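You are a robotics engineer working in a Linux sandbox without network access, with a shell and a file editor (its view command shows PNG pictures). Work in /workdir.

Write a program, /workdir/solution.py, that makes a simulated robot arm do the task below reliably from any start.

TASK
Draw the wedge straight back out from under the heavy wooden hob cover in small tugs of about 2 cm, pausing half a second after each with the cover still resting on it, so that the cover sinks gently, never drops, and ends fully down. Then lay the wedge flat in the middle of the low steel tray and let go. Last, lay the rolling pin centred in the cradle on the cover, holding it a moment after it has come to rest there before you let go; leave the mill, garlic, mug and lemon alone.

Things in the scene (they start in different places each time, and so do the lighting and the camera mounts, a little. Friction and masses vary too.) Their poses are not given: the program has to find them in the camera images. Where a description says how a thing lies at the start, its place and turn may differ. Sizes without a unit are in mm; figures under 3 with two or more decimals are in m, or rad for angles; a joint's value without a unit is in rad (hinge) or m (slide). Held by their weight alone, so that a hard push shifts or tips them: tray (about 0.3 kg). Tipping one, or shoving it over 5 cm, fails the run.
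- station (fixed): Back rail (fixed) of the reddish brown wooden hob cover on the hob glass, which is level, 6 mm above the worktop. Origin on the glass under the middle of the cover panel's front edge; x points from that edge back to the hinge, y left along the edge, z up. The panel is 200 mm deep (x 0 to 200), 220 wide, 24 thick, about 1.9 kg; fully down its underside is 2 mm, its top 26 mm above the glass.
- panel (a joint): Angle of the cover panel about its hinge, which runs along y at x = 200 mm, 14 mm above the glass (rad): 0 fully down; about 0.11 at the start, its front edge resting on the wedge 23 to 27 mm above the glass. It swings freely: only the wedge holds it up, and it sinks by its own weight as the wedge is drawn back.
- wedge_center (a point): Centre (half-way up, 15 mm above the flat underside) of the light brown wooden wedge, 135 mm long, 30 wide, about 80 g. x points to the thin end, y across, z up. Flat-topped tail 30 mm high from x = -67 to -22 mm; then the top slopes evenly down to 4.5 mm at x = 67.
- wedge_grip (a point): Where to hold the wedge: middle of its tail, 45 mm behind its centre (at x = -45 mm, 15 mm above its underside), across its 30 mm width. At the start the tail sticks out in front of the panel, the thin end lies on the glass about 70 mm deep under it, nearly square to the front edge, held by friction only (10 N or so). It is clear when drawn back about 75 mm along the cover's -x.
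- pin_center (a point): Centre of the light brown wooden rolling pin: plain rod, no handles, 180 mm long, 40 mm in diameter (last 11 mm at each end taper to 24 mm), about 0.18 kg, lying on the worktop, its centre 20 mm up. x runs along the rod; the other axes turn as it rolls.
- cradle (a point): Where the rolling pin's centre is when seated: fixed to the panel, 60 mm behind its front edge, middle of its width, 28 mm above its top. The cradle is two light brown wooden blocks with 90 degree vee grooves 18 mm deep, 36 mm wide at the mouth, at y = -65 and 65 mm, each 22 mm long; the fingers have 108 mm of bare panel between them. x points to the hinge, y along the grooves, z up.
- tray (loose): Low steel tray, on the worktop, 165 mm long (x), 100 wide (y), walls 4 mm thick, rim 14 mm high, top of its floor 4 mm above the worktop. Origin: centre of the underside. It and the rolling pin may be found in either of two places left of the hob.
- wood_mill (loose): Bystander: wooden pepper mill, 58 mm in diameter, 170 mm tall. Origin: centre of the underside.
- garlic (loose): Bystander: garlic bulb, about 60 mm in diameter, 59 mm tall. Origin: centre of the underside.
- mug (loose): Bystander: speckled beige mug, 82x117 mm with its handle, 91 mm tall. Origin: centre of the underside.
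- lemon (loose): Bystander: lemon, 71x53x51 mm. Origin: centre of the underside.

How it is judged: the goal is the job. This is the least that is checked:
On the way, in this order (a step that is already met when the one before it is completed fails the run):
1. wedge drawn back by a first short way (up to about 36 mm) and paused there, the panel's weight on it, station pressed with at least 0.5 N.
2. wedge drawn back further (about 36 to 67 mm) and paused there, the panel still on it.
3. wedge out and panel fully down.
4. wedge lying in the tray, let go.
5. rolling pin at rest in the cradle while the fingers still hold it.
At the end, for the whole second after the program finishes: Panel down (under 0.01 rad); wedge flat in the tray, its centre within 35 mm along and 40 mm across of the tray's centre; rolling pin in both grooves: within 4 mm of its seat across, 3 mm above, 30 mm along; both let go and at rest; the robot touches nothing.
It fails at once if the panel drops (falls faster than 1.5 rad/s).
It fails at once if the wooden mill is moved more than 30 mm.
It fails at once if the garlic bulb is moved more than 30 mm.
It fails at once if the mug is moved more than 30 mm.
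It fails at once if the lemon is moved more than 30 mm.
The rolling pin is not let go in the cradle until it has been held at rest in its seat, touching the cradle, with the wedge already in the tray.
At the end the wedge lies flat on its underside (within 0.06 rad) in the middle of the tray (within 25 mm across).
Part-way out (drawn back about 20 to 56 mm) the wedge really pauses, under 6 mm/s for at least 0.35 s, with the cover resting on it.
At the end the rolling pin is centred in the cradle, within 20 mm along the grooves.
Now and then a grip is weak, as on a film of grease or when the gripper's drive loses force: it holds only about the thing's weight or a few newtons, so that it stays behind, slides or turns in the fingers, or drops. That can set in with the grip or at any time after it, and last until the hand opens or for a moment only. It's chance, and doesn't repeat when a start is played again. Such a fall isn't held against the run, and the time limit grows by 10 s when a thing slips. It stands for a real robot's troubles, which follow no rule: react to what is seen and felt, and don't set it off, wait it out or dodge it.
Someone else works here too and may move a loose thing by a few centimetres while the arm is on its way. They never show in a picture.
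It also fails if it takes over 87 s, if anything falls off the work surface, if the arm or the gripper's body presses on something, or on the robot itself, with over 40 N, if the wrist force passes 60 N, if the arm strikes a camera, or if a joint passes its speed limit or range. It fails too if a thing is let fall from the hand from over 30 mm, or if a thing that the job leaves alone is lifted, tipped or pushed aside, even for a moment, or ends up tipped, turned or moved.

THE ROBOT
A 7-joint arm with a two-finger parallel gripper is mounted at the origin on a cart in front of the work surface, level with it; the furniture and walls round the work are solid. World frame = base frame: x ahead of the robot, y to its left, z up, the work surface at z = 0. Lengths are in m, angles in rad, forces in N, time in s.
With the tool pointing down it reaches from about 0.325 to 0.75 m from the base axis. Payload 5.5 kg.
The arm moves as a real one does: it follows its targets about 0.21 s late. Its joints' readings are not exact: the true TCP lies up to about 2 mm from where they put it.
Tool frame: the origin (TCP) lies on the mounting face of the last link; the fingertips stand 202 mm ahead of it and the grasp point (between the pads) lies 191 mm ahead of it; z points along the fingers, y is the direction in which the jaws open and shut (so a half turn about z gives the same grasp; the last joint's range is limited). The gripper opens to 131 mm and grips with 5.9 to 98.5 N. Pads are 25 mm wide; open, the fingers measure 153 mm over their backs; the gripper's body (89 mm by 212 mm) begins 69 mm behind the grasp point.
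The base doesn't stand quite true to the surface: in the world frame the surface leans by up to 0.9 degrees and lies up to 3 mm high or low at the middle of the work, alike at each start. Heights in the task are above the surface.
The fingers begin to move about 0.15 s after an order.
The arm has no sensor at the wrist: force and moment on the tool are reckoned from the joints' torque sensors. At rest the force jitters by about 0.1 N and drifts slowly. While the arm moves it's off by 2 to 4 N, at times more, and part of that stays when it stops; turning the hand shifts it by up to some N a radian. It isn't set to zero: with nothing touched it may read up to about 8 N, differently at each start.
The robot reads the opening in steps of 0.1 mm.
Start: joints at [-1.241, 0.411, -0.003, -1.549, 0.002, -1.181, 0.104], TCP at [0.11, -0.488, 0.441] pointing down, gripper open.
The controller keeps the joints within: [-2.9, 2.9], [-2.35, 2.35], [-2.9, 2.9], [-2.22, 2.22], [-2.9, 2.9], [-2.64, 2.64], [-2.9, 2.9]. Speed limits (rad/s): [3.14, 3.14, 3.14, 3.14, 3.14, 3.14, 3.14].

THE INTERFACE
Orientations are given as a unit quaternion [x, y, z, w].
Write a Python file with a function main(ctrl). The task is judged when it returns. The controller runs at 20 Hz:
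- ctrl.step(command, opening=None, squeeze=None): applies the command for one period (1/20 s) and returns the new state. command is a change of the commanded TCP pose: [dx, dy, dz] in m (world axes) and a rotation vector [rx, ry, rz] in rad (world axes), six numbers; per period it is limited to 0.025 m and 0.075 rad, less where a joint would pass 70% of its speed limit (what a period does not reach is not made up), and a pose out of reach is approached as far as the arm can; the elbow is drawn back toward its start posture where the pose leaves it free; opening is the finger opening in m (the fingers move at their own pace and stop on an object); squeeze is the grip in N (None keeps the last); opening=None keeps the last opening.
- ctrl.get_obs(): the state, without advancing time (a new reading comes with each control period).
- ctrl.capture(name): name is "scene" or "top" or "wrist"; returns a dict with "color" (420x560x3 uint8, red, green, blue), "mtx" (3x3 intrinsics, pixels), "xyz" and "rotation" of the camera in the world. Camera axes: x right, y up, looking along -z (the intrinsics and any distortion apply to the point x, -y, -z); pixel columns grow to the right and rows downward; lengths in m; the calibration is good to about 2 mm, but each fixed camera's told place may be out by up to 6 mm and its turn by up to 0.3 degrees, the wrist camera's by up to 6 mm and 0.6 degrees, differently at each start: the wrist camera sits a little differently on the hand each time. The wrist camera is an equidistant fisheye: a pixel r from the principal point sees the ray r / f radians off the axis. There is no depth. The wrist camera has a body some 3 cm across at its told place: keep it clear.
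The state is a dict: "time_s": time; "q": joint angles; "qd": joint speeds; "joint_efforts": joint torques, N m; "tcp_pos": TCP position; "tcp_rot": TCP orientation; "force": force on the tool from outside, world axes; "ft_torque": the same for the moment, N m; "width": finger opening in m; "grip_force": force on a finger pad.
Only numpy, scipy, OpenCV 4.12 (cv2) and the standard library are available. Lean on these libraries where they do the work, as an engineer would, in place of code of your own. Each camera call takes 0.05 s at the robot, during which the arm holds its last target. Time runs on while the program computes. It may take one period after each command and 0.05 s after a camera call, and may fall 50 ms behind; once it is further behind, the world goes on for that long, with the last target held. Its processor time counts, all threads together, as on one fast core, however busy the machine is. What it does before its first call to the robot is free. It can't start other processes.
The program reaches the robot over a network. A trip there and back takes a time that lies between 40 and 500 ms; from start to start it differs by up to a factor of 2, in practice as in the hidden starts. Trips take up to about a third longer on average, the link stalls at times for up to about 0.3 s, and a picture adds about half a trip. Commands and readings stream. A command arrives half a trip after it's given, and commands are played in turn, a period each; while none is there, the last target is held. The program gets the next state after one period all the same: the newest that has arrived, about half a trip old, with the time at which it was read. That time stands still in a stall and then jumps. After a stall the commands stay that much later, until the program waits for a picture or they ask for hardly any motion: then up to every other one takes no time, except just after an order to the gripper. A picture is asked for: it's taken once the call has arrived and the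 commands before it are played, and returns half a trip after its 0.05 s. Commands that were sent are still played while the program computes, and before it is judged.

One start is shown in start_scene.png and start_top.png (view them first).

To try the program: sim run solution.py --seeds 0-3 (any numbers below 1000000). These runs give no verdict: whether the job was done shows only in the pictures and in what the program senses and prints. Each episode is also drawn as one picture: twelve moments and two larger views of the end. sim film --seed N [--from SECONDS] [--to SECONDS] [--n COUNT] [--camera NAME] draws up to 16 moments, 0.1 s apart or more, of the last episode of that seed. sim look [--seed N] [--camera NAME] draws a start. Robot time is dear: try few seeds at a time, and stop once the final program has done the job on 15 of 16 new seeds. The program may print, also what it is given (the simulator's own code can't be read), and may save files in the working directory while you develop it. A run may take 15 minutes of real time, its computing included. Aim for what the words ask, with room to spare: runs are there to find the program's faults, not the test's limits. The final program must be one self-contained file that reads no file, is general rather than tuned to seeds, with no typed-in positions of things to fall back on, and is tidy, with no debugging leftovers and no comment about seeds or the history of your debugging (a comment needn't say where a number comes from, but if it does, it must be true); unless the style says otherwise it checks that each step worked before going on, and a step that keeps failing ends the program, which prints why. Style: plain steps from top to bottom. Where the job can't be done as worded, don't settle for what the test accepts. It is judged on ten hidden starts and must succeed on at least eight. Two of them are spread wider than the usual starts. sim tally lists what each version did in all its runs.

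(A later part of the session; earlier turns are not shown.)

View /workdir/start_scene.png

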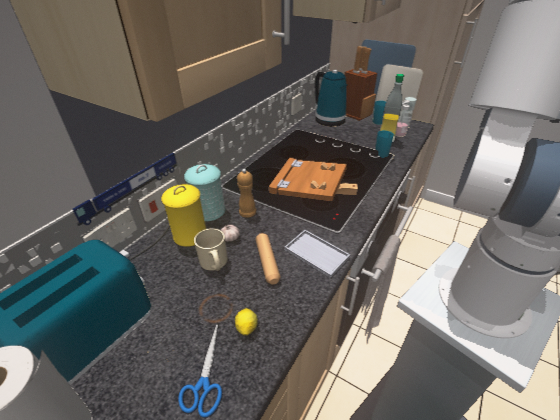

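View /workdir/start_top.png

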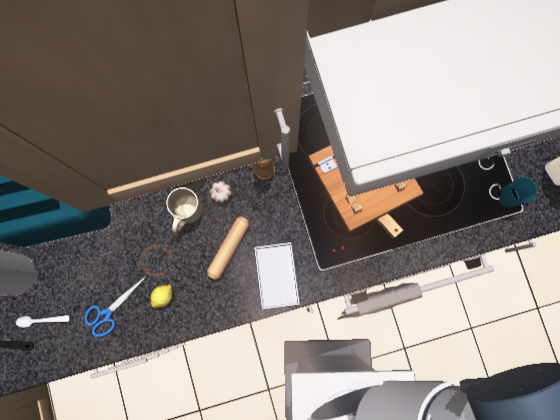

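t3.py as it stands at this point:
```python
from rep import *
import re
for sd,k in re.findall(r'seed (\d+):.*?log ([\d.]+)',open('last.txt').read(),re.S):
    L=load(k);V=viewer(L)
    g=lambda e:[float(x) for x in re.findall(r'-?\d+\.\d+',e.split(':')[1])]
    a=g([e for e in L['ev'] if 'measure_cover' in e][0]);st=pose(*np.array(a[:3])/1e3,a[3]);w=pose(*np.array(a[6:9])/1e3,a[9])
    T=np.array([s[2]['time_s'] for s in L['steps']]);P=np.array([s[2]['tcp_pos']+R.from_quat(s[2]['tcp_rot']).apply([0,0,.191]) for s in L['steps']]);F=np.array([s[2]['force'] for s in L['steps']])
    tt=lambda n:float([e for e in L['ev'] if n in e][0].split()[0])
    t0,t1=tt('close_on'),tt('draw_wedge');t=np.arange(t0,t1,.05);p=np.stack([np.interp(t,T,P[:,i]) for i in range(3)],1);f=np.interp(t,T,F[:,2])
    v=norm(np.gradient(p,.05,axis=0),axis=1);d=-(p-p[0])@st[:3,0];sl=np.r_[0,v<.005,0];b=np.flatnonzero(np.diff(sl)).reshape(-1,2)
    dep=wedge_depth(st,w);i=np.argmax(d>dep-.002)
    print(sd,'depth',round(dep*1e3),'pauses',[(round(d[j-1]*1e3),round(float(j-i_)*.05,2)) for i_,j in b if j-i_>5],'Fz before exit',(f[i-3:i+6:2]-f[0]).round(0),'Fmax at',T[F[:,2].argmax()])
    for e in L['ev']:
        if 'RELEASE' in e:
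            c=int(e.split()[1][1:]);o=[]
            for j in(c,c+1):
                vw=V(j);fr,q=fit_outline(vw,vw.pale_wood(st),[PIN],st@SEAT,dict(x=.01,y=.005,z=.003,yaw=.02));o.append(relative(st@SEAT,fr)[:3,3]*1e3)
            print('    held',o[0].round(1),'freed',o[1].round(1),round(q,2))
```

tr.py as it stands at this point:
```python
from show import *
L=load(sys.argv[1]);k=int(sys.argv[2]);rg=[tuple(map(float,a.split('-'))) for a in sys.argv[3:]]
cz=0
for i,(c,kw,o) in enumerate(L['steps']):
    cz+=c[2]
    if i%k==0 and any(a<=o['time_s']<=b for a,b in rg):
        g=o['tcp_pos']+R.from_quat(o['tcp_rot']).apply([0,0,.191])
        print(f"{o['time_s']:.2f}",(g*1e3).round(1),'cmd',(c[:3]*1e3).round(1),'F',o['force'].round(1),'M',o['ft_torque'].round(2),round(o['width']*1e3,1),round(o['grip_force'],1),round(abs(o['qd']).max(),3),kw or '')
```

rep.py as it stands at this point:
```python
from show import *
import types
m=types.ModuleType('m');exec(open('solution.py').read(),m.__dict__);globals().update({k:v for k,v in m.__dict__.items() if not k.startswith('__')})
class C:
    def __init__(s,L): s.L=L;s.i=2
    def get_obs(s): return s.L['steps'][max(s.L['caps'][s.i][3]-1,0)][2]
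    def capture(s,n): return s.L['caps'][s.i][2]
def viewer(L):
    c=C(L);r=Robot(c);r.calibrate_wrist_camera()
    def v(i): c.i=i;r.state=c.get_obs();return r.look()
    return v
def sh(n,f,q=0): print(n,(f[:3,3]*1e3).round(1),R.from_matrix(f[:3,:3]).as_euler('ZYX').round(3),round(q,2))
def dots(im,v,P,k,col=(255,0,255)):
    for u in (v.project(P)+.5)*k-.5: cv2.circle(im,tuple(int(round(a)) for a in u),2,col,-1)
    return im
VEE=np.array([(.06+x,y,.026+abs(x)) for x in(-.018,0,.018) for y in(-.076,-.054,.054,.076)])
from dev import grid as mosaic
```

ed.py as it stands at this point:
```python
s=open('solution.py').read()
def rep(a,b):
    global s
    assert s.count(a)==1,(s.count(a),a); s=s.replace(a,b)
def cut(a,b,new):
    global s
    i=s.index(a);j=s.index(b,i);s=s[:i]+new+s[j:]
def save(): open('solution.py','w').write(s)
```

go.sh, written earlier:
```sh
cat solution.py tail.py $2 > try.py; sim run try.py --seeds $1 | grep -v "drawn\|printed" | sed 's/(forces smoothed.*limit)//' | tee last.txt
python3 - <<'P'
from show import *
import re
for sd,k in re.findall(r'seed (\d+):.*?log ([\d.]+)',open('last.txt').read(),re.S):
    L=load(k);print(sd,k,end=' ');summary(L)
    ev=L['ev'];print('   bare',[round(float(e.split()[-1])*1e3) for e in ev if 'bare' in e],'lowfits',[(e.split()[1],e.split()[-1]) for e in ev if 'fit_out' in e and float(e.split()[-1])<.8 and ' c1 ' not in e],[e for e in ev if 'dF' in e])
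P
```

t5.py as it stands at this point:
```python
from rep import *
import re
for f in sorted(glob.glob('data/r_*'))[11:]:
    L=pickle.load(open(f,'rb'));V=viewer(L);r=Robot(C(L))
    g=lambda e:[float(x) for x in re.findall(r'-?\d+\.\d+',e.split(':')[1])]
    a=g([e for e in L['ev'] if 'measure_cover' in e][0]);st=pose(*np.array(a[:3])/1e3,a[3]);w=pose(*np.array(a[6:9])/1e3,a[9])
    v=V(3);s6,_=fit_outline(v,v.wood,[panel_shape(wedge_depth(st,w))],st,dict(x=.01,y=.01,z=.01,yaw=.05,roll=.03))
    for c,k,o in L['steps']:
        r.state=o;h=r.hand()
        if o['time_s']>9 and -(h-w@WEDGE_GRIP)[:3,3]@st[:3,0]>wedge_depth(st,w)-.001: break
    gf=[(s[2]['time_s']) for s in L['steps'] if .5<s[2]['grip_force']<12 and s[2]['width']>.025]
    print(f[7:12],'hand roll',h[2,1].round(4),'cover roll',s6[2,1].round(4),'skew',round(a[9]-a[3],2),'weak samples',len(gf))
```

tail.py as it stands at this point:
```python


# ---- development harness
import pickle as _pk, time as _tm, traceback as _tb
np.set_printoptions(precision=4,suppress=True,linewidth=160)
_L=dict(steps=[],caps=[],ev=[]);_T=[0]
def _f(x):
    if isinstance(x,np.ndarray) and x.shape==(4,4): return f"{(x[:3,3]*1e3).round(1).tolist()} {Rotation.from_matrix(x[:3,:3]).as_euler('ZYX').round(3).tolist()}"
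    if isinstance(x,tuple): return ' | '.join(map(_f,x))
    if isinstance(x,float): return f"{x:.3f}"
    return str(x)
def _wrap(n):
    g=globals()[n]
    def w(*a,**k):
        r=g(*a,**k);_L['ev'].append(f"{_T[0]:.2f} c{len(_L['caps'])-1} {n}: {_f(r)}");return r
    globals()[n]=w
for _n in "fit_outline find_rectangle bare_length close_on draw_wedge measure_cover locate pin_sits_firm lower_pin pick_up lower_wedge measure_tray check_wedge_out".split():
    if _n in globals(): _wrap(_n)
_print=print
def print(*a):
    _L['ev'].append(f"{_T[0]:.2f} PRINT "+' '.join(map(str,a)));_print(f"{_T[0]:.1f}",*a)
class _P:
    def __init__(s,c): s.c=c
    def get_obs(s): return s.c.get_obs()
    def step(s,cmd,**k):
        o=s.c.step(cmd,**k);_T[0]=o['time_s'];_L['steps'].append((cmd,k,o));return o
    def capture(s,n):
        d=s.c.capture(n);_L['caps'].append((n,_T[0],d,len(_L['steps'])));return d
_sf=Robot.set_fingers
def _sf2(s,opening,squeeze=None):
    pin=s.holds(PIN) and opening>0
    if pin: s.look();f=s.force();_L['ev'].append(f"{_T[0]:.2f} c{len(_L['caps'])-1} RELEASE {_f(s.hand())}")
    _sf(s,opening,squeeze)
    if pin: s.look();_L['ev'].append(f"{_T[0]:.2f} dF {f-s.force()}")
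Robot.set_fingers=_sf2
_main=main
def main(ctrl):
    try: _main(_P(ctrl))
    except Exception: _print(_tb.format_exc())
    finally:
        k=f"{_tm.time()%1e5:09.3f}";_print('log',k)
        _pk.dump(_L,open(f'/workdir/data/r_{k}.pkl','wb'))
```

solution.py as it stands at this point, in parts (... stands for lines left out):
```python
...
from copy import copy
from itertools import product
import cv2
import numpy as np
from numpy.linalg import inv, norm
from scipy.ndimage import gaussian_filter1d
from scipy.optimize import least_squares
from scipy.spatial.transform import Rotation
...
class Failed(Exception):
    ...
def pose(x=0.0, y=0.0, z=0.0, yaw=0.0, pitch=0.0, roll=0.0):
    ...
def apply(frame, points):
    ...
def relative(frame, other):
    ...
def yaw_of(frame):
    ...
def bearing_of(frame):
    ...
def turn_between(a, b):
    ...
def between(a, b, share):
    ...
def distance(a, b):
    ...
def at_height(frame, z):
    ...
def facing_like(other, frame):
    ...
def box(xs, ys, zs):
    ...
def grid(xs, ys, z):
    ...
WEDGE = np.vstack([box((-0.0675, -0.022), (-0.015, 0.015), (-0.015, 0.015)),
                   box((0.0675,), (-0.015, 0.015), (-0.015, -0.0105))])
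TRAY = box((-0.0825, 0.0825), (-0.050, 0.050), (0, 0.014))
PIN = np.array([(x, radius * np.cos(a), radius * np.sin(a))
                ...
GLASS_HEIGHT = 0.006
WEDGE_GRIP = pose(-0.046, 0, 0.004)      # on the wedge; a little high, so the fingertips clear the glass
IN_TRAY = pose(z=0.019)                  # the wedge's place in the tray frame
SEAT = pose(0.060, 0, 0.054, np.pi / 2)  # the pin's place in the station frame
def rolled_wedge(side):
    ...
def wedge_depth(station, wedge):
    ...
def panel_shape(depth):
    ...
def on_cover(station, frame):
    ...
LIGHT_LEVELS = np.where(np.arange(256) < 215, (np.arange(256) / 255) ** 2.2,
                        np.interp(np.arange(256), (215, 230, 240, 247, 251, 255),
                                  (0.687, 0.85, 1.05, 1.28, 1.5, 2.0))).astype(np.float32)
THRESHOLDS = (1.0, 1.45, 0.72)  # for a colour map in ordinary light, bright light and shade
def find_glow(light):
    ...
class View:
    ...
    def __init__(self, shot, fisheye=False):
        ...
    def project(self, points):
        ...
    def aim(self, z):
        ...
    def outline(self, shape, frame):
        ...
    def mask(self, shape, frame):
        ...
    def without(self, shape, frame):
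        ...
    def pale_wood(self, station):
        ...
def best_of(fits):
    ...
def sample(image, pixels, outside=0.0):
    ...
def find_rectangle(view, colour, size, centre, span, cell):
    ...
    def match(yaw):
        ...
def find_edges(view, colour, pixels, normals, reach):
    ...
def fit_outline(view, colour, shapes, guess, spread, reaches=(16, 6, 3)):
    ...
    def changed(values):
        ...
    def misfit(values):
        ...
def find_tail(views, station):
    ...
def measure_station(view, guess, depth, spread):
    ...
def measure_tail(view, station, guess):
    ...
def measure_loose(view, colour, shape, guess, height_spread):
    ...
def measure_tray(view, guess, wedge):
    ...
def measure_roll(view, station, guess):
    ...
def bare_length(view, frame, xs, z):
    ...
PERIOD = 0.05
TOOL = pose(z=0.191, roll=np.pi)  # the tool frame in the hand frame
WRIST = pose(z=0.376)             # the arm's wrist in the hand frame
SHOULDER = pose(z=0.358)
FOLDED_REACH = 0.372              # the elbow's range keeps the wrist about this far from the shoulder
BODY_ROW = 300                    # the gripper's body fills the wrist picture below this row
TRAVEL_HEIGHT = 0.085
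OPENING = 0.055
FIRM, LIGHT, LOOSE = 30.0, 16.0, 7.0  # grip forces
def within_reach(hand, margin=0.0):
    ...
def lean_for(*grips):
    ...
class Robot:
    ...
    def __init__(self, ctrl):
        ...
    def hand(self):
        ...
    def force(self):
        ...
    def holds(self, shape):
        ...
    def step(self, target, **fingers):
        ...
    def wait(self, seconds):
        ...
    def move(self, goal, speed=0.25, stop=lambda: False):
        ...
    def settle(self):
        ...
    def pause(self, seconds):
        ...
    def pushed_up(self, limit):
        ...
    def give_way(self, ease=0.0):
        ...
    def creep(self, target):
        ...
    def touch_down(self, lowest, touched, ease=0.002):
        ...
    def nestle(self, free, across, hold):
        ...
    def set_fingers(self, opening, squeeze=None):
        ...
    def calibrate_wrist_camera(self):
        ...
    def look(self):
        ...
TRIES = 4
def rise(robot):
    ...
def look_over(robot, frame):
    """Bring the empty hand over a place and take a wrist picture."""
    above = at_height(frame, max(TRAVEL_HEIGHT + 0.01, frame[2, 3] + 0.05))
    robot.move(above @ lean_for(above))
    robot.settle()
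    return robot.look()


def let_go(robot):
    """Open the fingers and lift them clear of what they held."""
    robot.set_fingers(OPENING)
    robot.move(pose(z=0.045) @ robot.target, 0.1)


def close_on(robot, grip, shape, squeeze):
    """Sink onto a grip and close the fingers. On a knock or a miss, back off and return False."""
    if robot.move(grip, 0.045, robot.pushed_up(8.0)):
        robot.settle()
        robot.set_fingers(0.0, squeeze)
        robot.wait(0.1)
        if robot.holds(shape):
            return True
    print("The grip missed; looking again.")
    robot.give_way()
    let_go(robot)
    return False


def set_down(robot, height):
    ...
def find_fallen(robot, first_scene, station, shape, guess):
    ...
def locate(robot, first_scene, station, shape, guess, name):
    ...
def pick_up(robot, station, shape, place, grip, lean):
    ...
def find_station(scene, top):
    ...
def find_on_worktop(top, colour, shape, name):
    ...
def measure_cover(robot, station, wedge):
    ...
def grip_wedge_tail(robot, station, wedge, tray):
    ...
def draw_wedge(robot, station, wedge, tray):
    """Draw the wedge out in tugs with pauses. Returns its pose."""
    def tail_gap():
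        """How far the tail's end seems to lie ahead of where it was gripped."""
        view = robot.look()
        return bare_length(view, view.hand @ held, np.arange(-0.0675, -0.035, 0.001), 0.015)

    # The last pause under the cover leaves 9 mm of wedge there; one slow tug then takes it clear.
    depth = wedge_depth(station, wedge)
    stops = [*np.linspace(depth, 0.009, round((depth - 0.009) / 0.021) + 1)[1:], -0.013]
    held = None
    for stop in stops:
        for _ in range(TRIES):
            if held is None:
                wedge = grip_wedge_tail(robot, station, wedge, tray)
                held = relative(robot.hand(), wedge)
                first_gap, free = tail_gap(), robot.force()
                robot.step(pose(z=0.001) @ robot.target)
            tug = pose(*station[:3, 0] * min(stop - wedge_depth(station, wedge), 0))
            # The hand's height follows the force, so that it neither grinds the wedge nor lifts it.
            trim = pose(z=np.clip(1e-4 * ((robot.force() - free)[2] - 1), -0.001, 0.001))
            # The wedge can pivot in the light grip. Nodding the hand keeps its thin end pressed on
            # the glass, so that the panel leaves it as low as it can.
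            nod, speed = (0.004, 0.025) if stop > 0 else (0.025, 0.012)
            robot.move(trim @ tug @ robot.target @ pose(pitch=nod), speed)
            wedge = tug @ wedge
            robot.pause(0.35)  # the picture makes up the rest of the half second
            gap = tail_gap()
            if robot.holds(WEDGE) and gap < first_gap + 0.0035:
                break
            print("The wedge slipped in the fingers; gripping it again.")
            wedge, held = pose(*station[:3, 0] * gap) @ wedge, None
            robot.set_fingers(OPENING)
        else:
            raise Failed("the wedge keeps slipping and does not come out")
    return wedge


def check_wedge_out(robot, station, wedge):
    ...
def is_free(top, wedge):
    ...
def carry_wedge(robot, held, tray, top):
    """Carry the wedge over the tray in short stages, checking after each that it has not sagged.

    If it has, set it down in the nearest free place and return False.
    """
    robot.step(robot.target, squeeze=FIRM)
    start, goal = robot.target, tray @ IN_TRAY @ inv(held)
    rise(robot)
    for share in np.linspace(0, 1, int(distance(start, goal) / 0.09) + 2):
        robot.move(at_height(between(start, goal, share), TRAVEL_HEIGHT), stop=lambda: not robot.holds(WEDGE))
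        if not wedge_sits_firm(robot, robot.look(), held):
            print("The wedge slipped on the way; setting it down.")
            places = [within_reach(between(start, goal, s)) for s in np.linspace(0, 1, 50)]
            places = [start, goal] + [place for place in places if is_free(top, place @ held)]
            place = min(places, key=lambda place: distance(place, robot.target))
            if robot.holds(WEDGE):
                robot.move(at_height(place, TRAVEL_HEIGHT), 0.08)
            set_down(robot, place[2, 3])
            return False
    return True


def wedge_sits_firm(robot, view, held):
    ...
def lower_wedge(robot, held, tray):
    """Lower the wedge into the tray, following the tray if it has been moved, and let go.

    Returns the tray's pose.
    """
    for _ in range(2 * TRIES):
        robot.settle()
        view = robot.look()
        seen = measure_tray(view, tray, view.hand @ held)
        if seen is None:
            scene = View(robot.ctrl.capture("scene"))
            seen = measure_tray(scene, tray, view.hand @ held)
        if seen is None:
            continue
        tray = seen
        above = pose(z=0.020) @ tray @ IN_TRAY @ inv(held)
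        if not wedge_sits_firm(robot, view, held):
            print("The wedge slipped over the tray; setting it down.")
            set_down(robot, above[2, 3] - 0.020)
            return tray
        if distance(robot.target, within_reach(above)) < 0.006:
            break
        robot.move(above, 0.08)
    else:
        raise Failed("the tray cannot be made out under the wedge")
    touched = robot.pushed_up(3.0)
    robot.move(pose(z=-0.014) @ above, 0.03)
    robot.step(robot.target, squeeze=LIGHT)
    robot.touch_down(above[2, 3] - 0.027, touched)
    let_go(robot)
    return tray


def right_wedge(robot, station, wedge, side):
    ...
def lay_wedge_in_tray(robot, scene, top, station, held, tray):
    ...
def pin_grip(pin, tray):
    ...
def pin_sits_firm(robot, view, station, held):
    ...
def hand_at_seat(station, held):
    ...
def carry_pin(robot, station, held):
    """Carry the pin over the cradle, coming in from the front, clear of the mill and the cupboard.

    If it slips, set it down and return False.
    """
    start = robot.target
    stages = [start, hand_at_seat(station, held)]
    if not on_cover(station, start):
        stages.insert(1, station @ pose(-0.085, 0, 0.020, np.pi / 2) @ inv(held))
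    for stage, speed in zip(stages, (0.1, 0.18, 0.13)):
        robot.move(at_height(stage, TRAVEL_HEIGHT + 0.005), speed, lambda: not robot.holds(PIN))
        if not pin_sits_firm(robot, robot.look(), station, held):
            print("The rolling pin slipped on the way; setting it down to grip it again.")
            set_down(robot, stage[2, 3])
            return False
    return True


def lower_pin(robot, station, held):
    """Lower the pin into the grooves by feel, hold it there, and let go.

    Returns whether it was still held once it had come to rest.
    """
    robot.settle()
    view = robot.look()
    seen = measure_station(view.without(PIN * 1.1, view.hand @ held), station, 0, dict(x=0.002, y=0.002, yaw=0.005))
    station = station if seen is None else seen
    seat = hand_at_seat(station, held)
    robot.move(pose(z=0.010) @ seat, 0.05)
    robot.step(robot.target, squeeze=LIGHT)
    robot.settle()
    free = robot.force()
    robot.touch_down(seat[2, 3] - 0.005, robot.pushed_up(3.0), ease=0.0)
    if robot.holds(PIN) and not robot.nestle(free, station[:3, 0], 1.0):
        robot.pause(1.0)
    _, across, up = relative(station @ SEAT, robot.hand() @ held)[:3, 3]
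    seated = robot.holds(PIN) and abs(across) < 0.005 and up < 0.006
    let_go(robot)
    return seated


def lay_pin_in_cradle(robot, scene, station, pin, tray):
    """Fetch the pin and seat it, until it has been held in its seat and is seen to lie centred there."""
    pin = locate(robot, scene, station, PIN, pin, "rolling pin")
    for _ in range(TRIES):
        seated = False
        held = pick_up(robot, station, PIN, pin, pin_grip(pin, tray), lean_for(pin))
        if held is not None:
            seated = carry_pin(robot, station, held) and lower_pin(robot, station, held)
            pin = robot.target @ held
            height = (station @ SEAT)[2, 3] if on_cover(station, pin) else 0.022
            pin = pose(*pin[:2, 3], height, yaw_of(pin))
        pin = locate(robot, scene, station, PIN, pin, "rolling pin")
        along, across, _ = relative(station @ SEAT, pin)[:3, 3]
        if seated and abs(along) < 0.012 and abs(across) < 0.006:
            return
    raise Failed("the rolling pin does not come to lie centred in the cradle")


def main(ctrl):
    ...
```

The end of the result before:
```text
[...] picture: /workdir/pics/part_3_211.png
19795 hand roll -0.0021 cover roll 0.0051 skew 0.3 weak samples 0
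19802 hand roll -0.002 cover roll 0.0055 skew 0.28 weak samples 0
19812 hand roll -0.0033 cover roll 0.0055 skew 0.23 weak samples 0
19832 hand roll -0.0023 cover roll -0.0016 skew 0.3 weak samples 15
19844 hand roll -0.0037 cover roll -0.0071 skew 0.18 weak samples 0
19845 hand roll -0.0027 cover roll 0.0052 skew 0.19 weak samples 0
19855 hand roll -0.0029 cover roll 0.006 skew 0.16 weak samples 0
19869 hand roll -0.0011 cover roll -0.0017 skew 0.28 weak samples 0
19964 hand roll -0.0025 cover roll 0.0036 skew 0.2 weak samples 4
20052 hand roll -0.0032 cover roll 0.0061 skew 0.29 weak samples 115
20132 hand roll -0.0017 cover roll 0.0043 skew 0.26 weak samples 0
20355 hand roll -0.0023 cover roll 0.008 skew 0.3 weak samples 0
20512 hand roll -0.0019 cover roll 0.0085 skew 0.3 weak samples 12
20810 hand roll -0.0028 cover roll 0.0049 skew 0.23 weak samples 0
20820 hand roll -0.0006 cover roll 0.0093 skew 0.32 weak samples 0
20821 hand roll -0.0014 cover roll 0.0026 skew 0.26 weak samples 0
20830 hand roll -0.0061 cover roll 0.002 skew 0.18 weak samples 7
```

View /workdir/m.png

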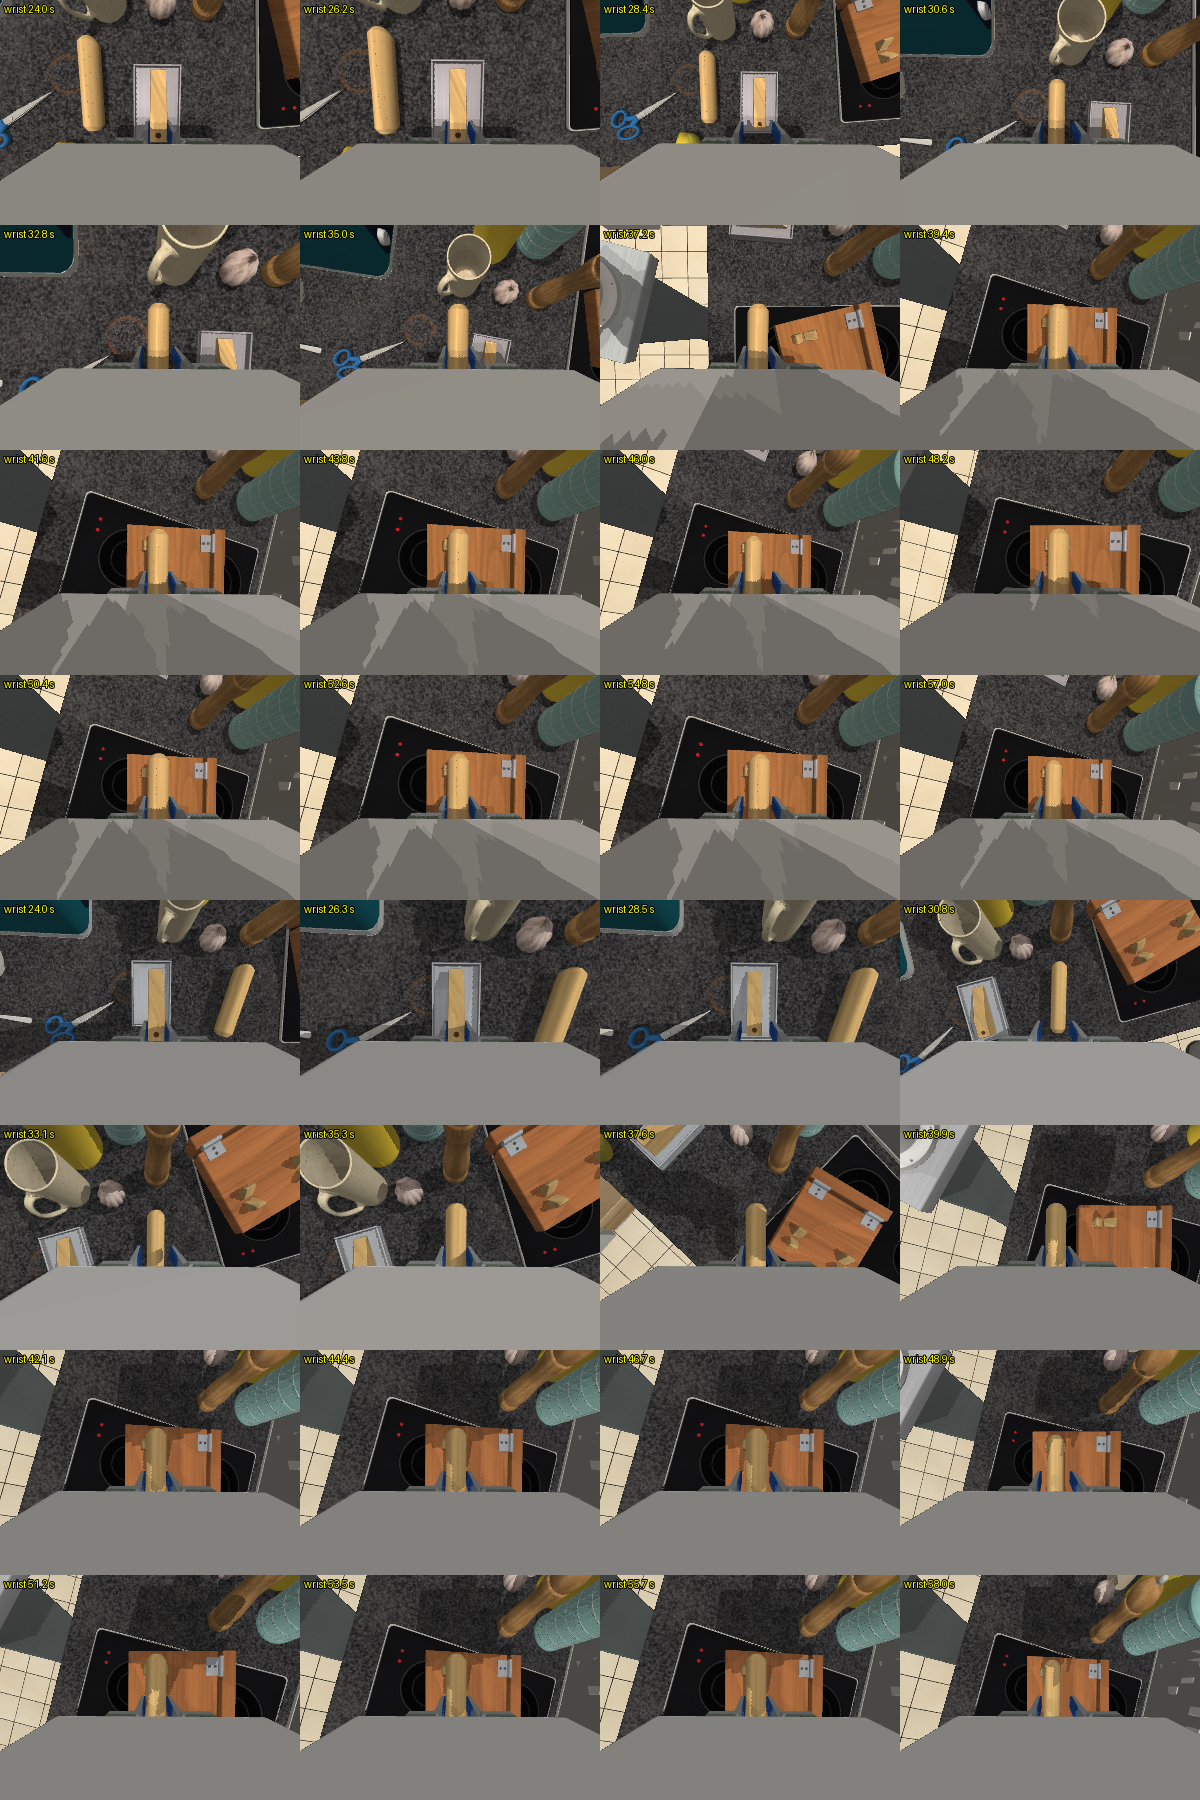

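```bash
cd /workdir; for s in 208 211; do bash go.sh $s | cut -c1-250; python3 t3.py; python3 show.py '' 0 99 | grep "measure_cover\|locate\|pick_up\|RELEASE\|lower_pin\|dF\| c2 "; done;  python3 show.py '' 29 52 | grep -v find_r; python3 tr.py '' 3 42-49
```

```text
seed 208: ran (48.71 s, 0.98 s of it while the program computed)
  peaks : {'wrist_N': 14.42, 'joint_speed': 0.5}
    47.1 Done: cover down, wedge in the tray, rolling pin in the cradle.
    log 21350.768
1 run
208 21350.768 clear 0.057 at 37.25 qmin [-1.24  0.23 -0.48 -2.12 -0.11 -1.18 -2.26] qmax [ 1.26  0.9   0.48 -1.28  0.42 -0.29  0.86]
   bare [0, 0, 0, 0, 0, 0, 0, 1, 1, 1, 1, 1, 1] lowfits [('c20', '0.682'), ('c20', '0.682'), ('c29', '0.662')] ['45.91 dF [ 1.6757 -1.9208  6.0029]']
208 depth 73 pauses [(0, 0.45), (24, 1.35), (45, 1.2), (64, 1.5), (87, 0.45)] Fz before exit [11. 11. 12. 11. 11.] Fmax at 13.45
    held [ 1.2 -1.2 -4.8] freed [-1.   0.9  1.3] 0.86
0.00 c2 fit_outline: [137.9, -566.8, 425.8] [-2.925, -0.004, -0.271] | 1.000
3.91 c3 measure_cover: [579.8, -45.6, 5.3] [0.507, 0.0, 0.0] | [570.5, -20.3, 20.3] [0.76, 0.0, 0.0]
28.52 c19 locate: [426.9, 312.3, 19.0] [0.179, 0.0, 0.0]
30.38 c21 locate: [437.5, 448.7, 23.0] [0.216, 0.0, 0.0]
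33.75 c22 pick_up: [0.7, 0.0, -0.4] [0.0, 0.26, 0.0]
45.42 c27 RELEASE [632.4, -18.1, 60.8] [2.125, -0.256, -0.178]
45.91 dF [ 1.6757 -1.9208  6.0029]
46.55 c28 lower_pin: True
47.10 c29 locate: [632.2, -18.1, 61.8] [2.077, 0.0, 0.0]
seed 211: ran (50.93 s, 1.16 s of it while the program computed)
  peaks : {'wrist_N': 21.18, 'joint_speed': 0.47}; upsets: ['tray was moved 22 mm at 21.6 s']
    49.3 Done: cover down, wedge in the tray, rolling pin in the cradle.
    log 21428.543
1 run
211 21428.543 clear 0.081 at 37.9 qmin [-1.24  0.21 -0.41 -2.15 -0.07 -1.18 -2.26] qmax [ 1.28  0.88  0.5  -1.32  0.42 -0.31  0.84]
   bare [0, 0, 0, 0, 0, 0, 0, 1, 0, 1, 1, 1, 1, 1] lowfits [('c18', '0.736'), ('c19', '0.542'), ('c21', '0.662'), ('c21', '0.669'), ('c30', '0.479')] ['48.20 dF [0.9816 0.8614 6.4066]']
211 depth 73 pauses [(0, 0.45), (23, 1.3), (45, 1.25), (66, 1.95), (86, 0.5)] Fz before exit [ 3.  8. 12. 18. 19.] Fmax at 16.5
    held [-1.   1.1  3.8] freed [0.  0.3 1. ] 0.93
0.00 c2 fit_outline: [141.3, -566.4, 422.4] [-2.925, -0.003, -0.273] | 0.962
4.08 c3 measure_cover: [569.6, -37.0, 4.8] [0.51, 0.0, 0.0] | [552.0, 2.9, 19.8] [0.756, 0.0, 0.0]
29.47 c20 locate: [450.9, 452.2, 19.9] [0.249, 0.0, 0.0]
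31.32 c22 locate: [483.3, 250.5, 22.4] [-0.037, 0.0, 0.0]
34.58 c23 pick_up: [1.8, 0.0, 0.1] [0.0, 0.26, 0.0]
47.71 c28 RELEASE [622.8, -9.7, 60.4] [2.125, -0.257, -0.177]
48.20 dF [0.9816 0.8614 6.4066]
48.78 c29 lower_pin: True
49.33 c30 locate: [621.8, -9.2, 64.0] [2.081, 0.0, 0.0]
29.47 c20 fit_outline: [450.9, 452.2, 19.9] [0.249, 0.0, 0.0] | 1.000
29.47 c20 locate: [450.9, 452.2, 19.9] [0.249, 0.0, 0.0]
29.47 c21 fit_outline: [450.9, 452.2, 20.0] [0.25, 0.0, 0.0] | 1.000
29.47 c21 fit_outline: [450.8, 452.0, 19.3] [0.246, 0.0, 0.0] | 0.662
29.47 c21 fit_outline: [450.7, 453.1, 20.2] [0.269, 0.0, 0.0] | 0.669
29.47 c21 fit_outline: [451.7, 452.6, 1.8] [0.249, 0.0, 0.0] | 1.000
29.47 c21 measure_tray: [451.7, 452.6, 1.8] [0.249, 0.0, 0.0]
31.32 c22 fit_outline: [483.3, 250.5, 22.4] [-0.037, 0.0, 0.0] | 1.000
31.32 c22 locate: [483.3, 250.5, 22.4] [-0.037, 0.0, 0.0]
32.51 c23 fit_outline: [482.7, 250.2, 22.4] [-0.038, 0.0, 0.0] | 1.000
34.58 c23 close_on: True
34.58 c23 pick_up: [1.8, 0.0, 0.1] [0.0, 0.26, 0.0]
35.29 c24 fit_outline: [483.6, 250.2, 76.8] [-0.04, -0.0, 0.001] | 1.000
35.29 c24 pin_sits_firm: True
39.10 c25 fit_outline: [494.8, -77.1, 92.8] [2.055, 0.005, -0.005] | 0.972
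39.10 c25 pin_sits_firm: True
40.49 c26 fit_outline: [608.8, -15.1, 90.9] [2.08, -0.0, -0.154] | 0.963
40.49 c26 pin_sits_firm: True
41.12 c27 fit_outline: [569.7, -37.8, 4.8] [0.511, 0.0, 0.0] | 0.950
47.71 c28 RELEASE [622.8, -9.7, 60.4] [2.125, -0.257, -0.177]
48.20 dF [0.9816 0.8614 6.4066]
48.78 c29 lower_pin: True
49.33 c30 fit_outline: [621.8, -9.2, 64.0] [2.081, 0.0, 0.0] | 0.865
49.33 c30 fit_outline: [621.8, -9.2, 64.0] [2.081, 0.0, 0.0] | 0.871
49.33 c30 fit_outline: [621.8, -9.2, 64.0] [2.081, 0.0, 0.0] | 0.871
49.33 c30 fit_outline: [621.8, -9.2, 64.0] [2.081, 0.0, 0.0] | 0.865
49.33 c30 fit_outline: [605.5, 20.1, 63.7] [2.081, 0.0, 0.0] | 0.479
49.33 c30 locate: [621.8, -9.2, 64.0] [2.081, 0.0, 0.0]
49.33 PRINT Done: cover down, wedge in the tray, rolling pin in the cradle.
clear 0.081 at 37.9 qmin [-1.24  0.21 -0.41 -2.15 -0.07 -1.18 -2.26] qmax [ 1.28  0.88  0.5  -1.32  0.42 -0.31  0.84]
42.01 [621.4  -9.5  68.9] cmd [0. 0. 0.] F [-3.9 -3.  -6. ] M [-0.72  0.08  0.18] 39.7 16.0 0.048 
42.16 [622.3  -9.7  69. ] cmd [ 0.   0.  -0.3] F [-3.7 -3.  -5.9] M [-0.74  0.06  0.19] 39.7 16.0 0.046 
42.31 [622.5  -9.8  68.7] cmd [ 0.   0.  -0.2] F [-3.9 -3.1 -5.9] M [-0.74  0.07  0.2 ] 39.7 16.0 0.043 
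42.46 [622.4  -9.8  68. ] cmd [ 0.   0.  -0.3] F [-3.7 -2.8 -6.1] M [-0.75  0.07  0.19] 39.7 16.0 0.04 
42.48 [622.4  -9.8  67.9] cmd [0. 0. 0.] F [-3.9 -2.8 -6. ] M [-0.75  0.07  0.2 ] 39.7 16.0 0.039 
42.76 [622.2  -9.7  66.7] cmd [ 0.   0.  -0.2] F [-3.6 -2.6 -6.1] M [-0.78  0.08  0.19] 39.7 16.0 0.009 
42.91 [622.3  -9.8  66.6] cmd [ 0.   0.  -0.3] F [-3.6 -2.7 -6. ] M [-0.77  0.07  0.2 ] 39.7 16.0 0.023 
43.06 [622.3  -9.8  66.2] cmd [ 0.   0.  -0.2] F [-3.5 -2.6 -6. ] M [-0.77  0.09  0.19] 39.7 16.0 0.031 
43.21 [622.4  -9.8  65.9] cmd [ 0.   0.  -0.3] F [-3.5 -2.7 -6.3] M [-0.77  0.09  0.18] 39.7 16.0 0.031 
43.36 [622.3  -9.7  65.2] cmd [ 0.   0.  -0.2] F [-3.7 -2.8 -6.2] M [-0.74  0.08  0.17] 39.7 16.0 0.03 
43.51 [622.4  -9.8  64.5] cmd [ 0.   0.  -0.3] F [-3.1 -2.9 -6. ] M [-0.75  0.09  0.15] 39.7 16.0 0.028 
43.66 [622.4  -9.8  63.7] cmd [ 0.   0.  -0.2] F [-3.  -3.  -5.9] M [-0.73  0.09  0.13] 39.7 16.0 0.027 
43.81 [622.3  -9.8  63. ] cmd [ 0.   0.  -0.3] F [-3.3 -3.  -6. ] M [-0.74  0.09  0.15] 39.7 16.0 0.025 
43.96 [622.3  -9.8  62.2] cmd [ 0.   0.  -0.2] F [-3.2 -3.2 -6. ] M [-0.74  0.08  0.14] 39.7 16.0 0.024 
44.11 [622.4  -9.8  61.5] cmd [ 0.   0.  -0.3] F [-3.4 -3.1 -6.1] M [-0.74  0.07  0.16] 39.7 16.0 0.022 
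44.26 [622.6  -9.7  60.9] cmd [ 0.   0.  -0.2] F [-3.2 -2.9 -4.9] M [-0.66 -0.02  0.17] 39.7 16.0 0.02 
44.41 [622.8  -9.6  60.5] cmd [0. 0. 3.] F [-3.8 -2.5 -0.2] M [-0.29  0.07  0.09] 39.7 16.0 0.018 
44.56 [622.8  -9.6  60.4] cmd [-0.1 -0.1  0.2] F [-6.  -2.4  8.1] M [0.33 0.48 0.22] 39.7 16.0 0.018 
44.71 [622.8  -9.6  60.3] cmd [-0.1 -0.1  0.1] F [-8.  -2.5 14.4] M [0.76 0.89 0.37] 39.7 16.0 0.017 
44.86 [622.8  -9.6  60.4] cmd [-0.1 -0.  -0. ] F [-8.6 -2.5 10.1] M [0.46 1.05 0.44] 39.7 16.0 0.015 
45.01 [622.8  -9.6  60.4] cmd [-0. -0. -0.] F [-7.7 -2.3  6.7] M [0.26 0.89 0.42] 39.7 16.0 0.014 
45.16 [622.8  -9.6  60.4] cmd [ 0.   0.  -0.1] F [-5.9 -2.   3.1] M [0.07 0.5  0.29] 39.7 16.0 0.013 
45.31 [622.8  -9.6  60.4] cmd [ 0.  0. -0.] F [-5.  -1.8  0.9] M [-0.05  0.3   0.23] 39.7 16.0 0.013 
45.46 [622.8  -9.7  60.5] cmd [ 0.1  0.1 -0.1] F [-2.8 -1.7 -2.4] M [-0.23 -0.21  0.09] 39.7 16.0 0.014 
45.61 [622.6 -10.   60.8] cmd [ 0.1  0.  -0. ] F [-1.6 -1.8 -3.7] M [-0.33 -0.44  0.15] 39.7 16.0 0.012 
45.76 [622.5 -10.1  61. ] cmd [ 0.  0. -0.] F [-2.  -2.2 -3.9] M [-0.4  -0.44  0.17] 39.7 16.0 0.012 
45.91 [622.3 -10.2  61.2] cmd [-0.  -0.  -0.1] F [-2.7 -2.6 -4.3] M [-0.51 -0.28  0.2 ] 39.7 16.0 0.011 
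46.06 [622.4 -10.2  61.2] cmd [-0. -0. -0.] F [-3.1 -2.7 -3.9] M [-0.59 -0.17  0.2 ] 39.7 16.0 0.011 
46.21 [622.6  -9.9  60.8] cmd [-0. -0. -0.] F [-2.2 -2.2 -3.2] M [-0.51 -0.29  0.16] 39.7 16.0 0.008 
46.36 [622.7  -9.8  60.6] cmd [ 0.  0. -0.] F [-1.9 -2.2 -2. ] M [-0.4  -0.35  0.11] 39.7 16.0 0.008 
46.51 [622.7  -9.8  60.6] cmd [0. 0. 0.] F [-1.8 -2.2 -0.8] M [-0.28 -0.35  0.08] 39.7 16.0 0.008 
46.66 [622.8  -9.8  60.5] cmd [ 0.  0. -0.] F [-1.9 -2.   0.3] M [-0.19 -0.37  0.03] 39.7 16.0 0.008 
46.81 [622.8  -9.7  60.5] cmd [0. 0. 0.] F [-1.9 -2.   1.6] M [-0.12 -0.38 -0.01] 39.7 16.0 0.007 
46.96 [622.8  -9.7  60.4] cmd [-0. -0.  0.] F [-2.1 -2.2  2.5] M [-0.06 -0.36 -0.01] 39.7 16.0 0.008 
47.11 [622.8  -9.7  60.4] cmd [ 0.  0. -0.] F [-2.3 -2.2  2.5] M [-0.09 -0.34 -0.01] 39.7 16.0 0.011 
47.26 [622.8  -9.7  60.4] cmd [ 0.  0. -0.] F [-2.2 -2.2  2.4] M [-0.11 -0.3  -0.01] 39.7 16.0 0.007 
47.41 [622.8  -9.7  60.4] cmd [0. 0. 0.] F [-2.5 -2.2  2.6] M [-0.11 -0.26  0.01] 39.7 16.0 0.006 
47.56 [622.8  -9.7  60.4] cmd [ 0.  0. -0.] F [-2.6 -2.3  3. ] M [-0.09 -0.24  0.01] 39.7 16.0 0.005 
47.71 [622.8  -9.7  60.4] cmd [-0. -0.  0.] F [-2.6 -2.3  3. ] M [-0.09 -0.23  0.02] 39.7 16.0 0.004 
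48.00 [622.8  -9.7  60.4] cmd [0. 0. 0.] F [-2.7 -2.4  3.3] M [-0.09 -0.21  0.02] 39.7 16.0 0.001 
48.15 [621.8  -9.8  59.5] cmd [0. 0. 0.] F [-3.4 -3.1 -3.3] M [-0.54  0.06  0.14] 51.3 0.0 0.006 
48.43 [621.9  -9.4  59.6] cmd [0.  0.  3.9] F [-3.7 -3.3 -3.4] M [-0.55  0.08  0.18] 55.0 0.0 0.006 
48.58 [622.1  -9.4  60. ] cmd [0.  0.  7.8] F [-3.3 -3.4 -3.4] M [-0.55  0.01  0.15] 55.0 0.0 0.069 
48.73 [619.6  -9.   68.5] cmd [0.  0.  3.9] F [-3.8 -3.9 -4.4] M [-0.55  0.09  0.16] 55.0 0.0 0.207 
48.88 [623.1 -10.4  91.6] cmd [-0.4  0.7  2. ] F [-3.7 -3.5 -1.2] M [-0.42 -0.    0.17] 55.0 0.0 0.193
```

```bash
cd /workdir; cat > t5.py <<'E'
from rep import *
import re
rng=np.random.default_rng(0)
for f in sorted(glob.glob('data/r_*'))[11:]:
    L=pickle.load(open(f,'rb'));V=viewer(L)
    if 'Done' not in L['ev'][-1]: continue
    g=lambda e:[float(x) for x in re.findall(r'-?\d+\.\d+',e.split(':')[1])]
    a=g([e for e in L['ev'] if 'measure_cover' in e][0]);st=pose(*np.array(a[:3])/1e3,a[3])
    v=V(len(L['caps'])-1);p=v.pale_wood(st);o=[]
    for k in range(6):
        fr,q=measure_loose(v,p,PIN,st@SEAT@pose(*rng.uniform(-.004,.004,2)),.002);o.append([*relative(st@SEAT,fr)[:3,3]*1e3,q])
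    gf=[(s[2]['time_s'],round(s[2]['grip_force'],1)) for s in L['steps'] if .5<s[2]['grip_force']<12 and s[2]['width']>.025]
    print(f[7:12],np.min(o,0).round(2),np.max(o,0).round(2),gf[:1],gf[-1:])
E
python3 t5.py; sed -i 's/^Robot.set_fingers=_sf2/#&/' tail.py; for s in 208 211; do bash go.sh $s | cut -c1-150 | head -4; python3 show.py '' 35 99 | grep "locate\|pick_up\|lower_pin"; done
```

```text
19795 [-1.22  0.38  1.9   0.87] [-1.21  0.4   2.    0.87] [] []
19802 [-2.07  0.79  3.48  0.87] [-2.02  0.81  3.62  0.89] [] []
19812 [-0.51  0.19  0.09  0.86] [-0.5   0.2   0.13  0.86] [] []
19832 [-0.18 -0.46 -3.55  0.85] [-0.08 -0.35 -3.16  0.87] [(34.7167, 8.0)] [(50.7167, 11.8)]
19844 [-1.24  1.19  3.88  0.86] [-1.22  1.22  3.96  0.87] [] []
19845 [-1.38  0.63  2.83  0.86] [-1.37  0.64  2.86  0.86] [] []
19855 [-0.91  1.    3.69  0.92] [-0.9   1.    3.72  0.92] [] []
19869 [-1.02  0.86  2.75  0.89] [-0.97  0.88  2.83  0.89] [] []
19964 [-1.34  0.65  2.03  0.86] [-1.34  0.65  2.05  0.86] [(9.65, 0.7)] [(54.1167, 0.6)]
20052 [-0.76  0.69  3.21  0.89] [-0.75  0.7   3.24  0.89] [(27.95, 6.9)] [(49.0167, 3.5)]
20132 [-0.38 -0.19 -0.93  0.82] [-0.24 -0.06 -0.42  0.85] [] []
20512 [-2.39  0.63  3.94  0.89] [-2.38  0.64  3.97  0.89] [(52.6417, 8.4)] [(53.1833, 7.5)]
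20810 [-0.95  0.29  2.52  0.85] [-0.94  0.31  2.57  0.86] [] []
20820 [-2.19  0.91  6.02  0.83] [-2.17  0.93  6.06  0.84] [] []
20821 [-0.71  0.6   1.59  0.82] [-0.7   0.61  1.61  0.82] [] []
20830 [-1.57  0.46  4.84  0.82] [-1.54  0.49  5.    0.82] [(14.2667, 6.1)] [(14.575, 4.2)]
21350 [-1.32  0.8   2.59  0.84] [-1.29  0.82  2.68  0.84] [] []
21428 [-1.16  0.87  5.26  0.87] [-1.13  0.89  5.36  0.88] [] []
seed 208: ran (47.79 s, 1.06 s of it while the program computed)
  peaks : {'wrist_N': 24.82, 'joint_speed': 0.48}
    46.2 Done: cover down, wedge in the tray, rolling pin in the cradle.
    log 21545.452
45.61 c26 lower_pin: True
46.16 c27 locate: [632.2, -18.0, 61.8] [2.076, 0.0, 0.0]
seed 211: ran (48.88 s, 1.0 s of it while the program computed)
  peaks : {'wrist_N': 21.51, 'joint_speed': 0.47}; upsets: ['tray was moved 22 mm at 21.4 s']
    47.2 Done: cover down, wedge in the tray, rolling pin in the cradle.
    log 21624.218
46.46 c27 lower_pin: True
47.21 c28 locate: [621.8, -9.2, 63.7] [2.08, 0.0, 0.0]
```

```bash
cd /workdir; python3 - <<'E'
from ed import *
cut("    robot.move(pose(z=0.010) @ seat","    let_go(robot)\n    return seated",'''    free, touched = robot.force(), robot.pushed_up(3.0)
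    robot.move(pose(z=0.011) @ seat, 0.04, robot.pushed_up(6.0))
    robot.step(robot.target, squeeze=LIGHT)
    robot.wait(0.3)
    for attempt in range(TRIES):
        before = robot.hand()
        robot.touch_down(seat[2, 3] - 0.005, touched, ease=0.0)
        rested = robot.holds(PIN) and robot.nestle(free, station[:3, 0], 1.0)
        _, across, up = relative(station @ SEAT, robot.hand() @ held)[:3, 3]
        # A pin that has slid in the fingers stops the hand early: it is down once it sinks no further.
        down = up < 0.0045 or attempt > 0 and distance(before, robot.hand()) < 0.001
        seated = rested and down and abs(across) < 0.005
        if seated or not robot.holds(PIN):
            break
''')
rep('''< 0.006:
            return
    raise Failed("the rolling pin does''','''< 0.006:
            return
        print("The rolling pin has not been laid in its seat; picking it up again.")
    raise Failed("the rolling pin does''')
rep("setting it down to grip it again.","setting it down.")
rep('''Nodding the hand keeps its thin end pressed on
            # the glass, so that the panel leaves it as low as it can.''','''Nodding and rolling the hand a little keeps its
            # deepest corner pressed on the glass, so that the panel leaves it as low as it can.''')
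rep("pose(pitch=nod), speed","pose(pitch=nod, roll=roll), speed")
rep('''    held = None
    for stop in stops''','''    roll = 0.004 * np.sign(yaw_of(relative(station, wedge)))
    held = None
    for stop in stops''')
save()
E
awk 'length>120' solution.py; sim run solution.py --seeds 300-307 | grep -v "printed\|drawn" | sed 's/(forces smoothed.*limit)//'
```

```text
seed 300: ran (46.73 s, 0.96 s of it while the program computed)
  peaks : {'wrist_N': 18.24, 'joint_speed': 0.47}; upsets: ['tray was moved 15 mm at 20.1 s']
    Done: cover down, wedge in the tray, rolling pin in the cradle.
seed 301: ran (62.44 s, 1.05 s of it while the program computed)
  peaks : {'wrist_N': 22.03, 'joint_speed': 0.46}; upsets: ['tray was moved 23 mm at 4.7 s']
    Done: cover down, wedge in the tray, rolling pin in the cradle.
seed 302: ran (47.16 s, 1.09 s of it while the program computed)
  peaks : {'wrist_N': 22.98, 'joint_speed': 0.47}; upsets: ['tray was moved 35 mm at 3.6 s']
    Done: cover down, wedge in the tray, rolling pin in the cradle.
seed 303: ran (48.82 s, 1.17 s of it while the program computed)
  peaks : {'wrist_N': 14.81, 'joint_speed': 0.54}
    Done: cover down, wedge in the tray, rolling pin in the cradle.
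seed 304: ran (46.34 s, 0.87 s of it while the program computed)
  peaks : {'wrist_N': 18.22, 'joint_speed': 0.58}
    Done: cover down, wedge in the tray, rolling pin in the cradle.
seed 305: ran (51.06 s, 1.21 s of it while the program computed)
  peaks : {'wrist_N': 18.77, 'joint_speed': 0.45}; upsets: ['tray was moved 32 mm at 20.1 s']
    Done: cover down, wedge in the tray, rolling pin in the cradle.
seed 306: ran (48.96 s, 1.04 s of it while the program computed)
  peaks : {'wrist_N': 15.64, 'joint_speed': 0.53}; upsets: ['tray was moved 31 mm at 19.9 s']
    Done: cover down, wedge in the tray, rolling pin in the cradle.
seed 307: ran (50.63 s, 0.98 s of it while the program computed)
  peaks : {'wrist_N': 19.99, 'joint_speed': 0.44}
    Done: cover down, wedge in the tray, rolling pin in the cradle.
8 run
```

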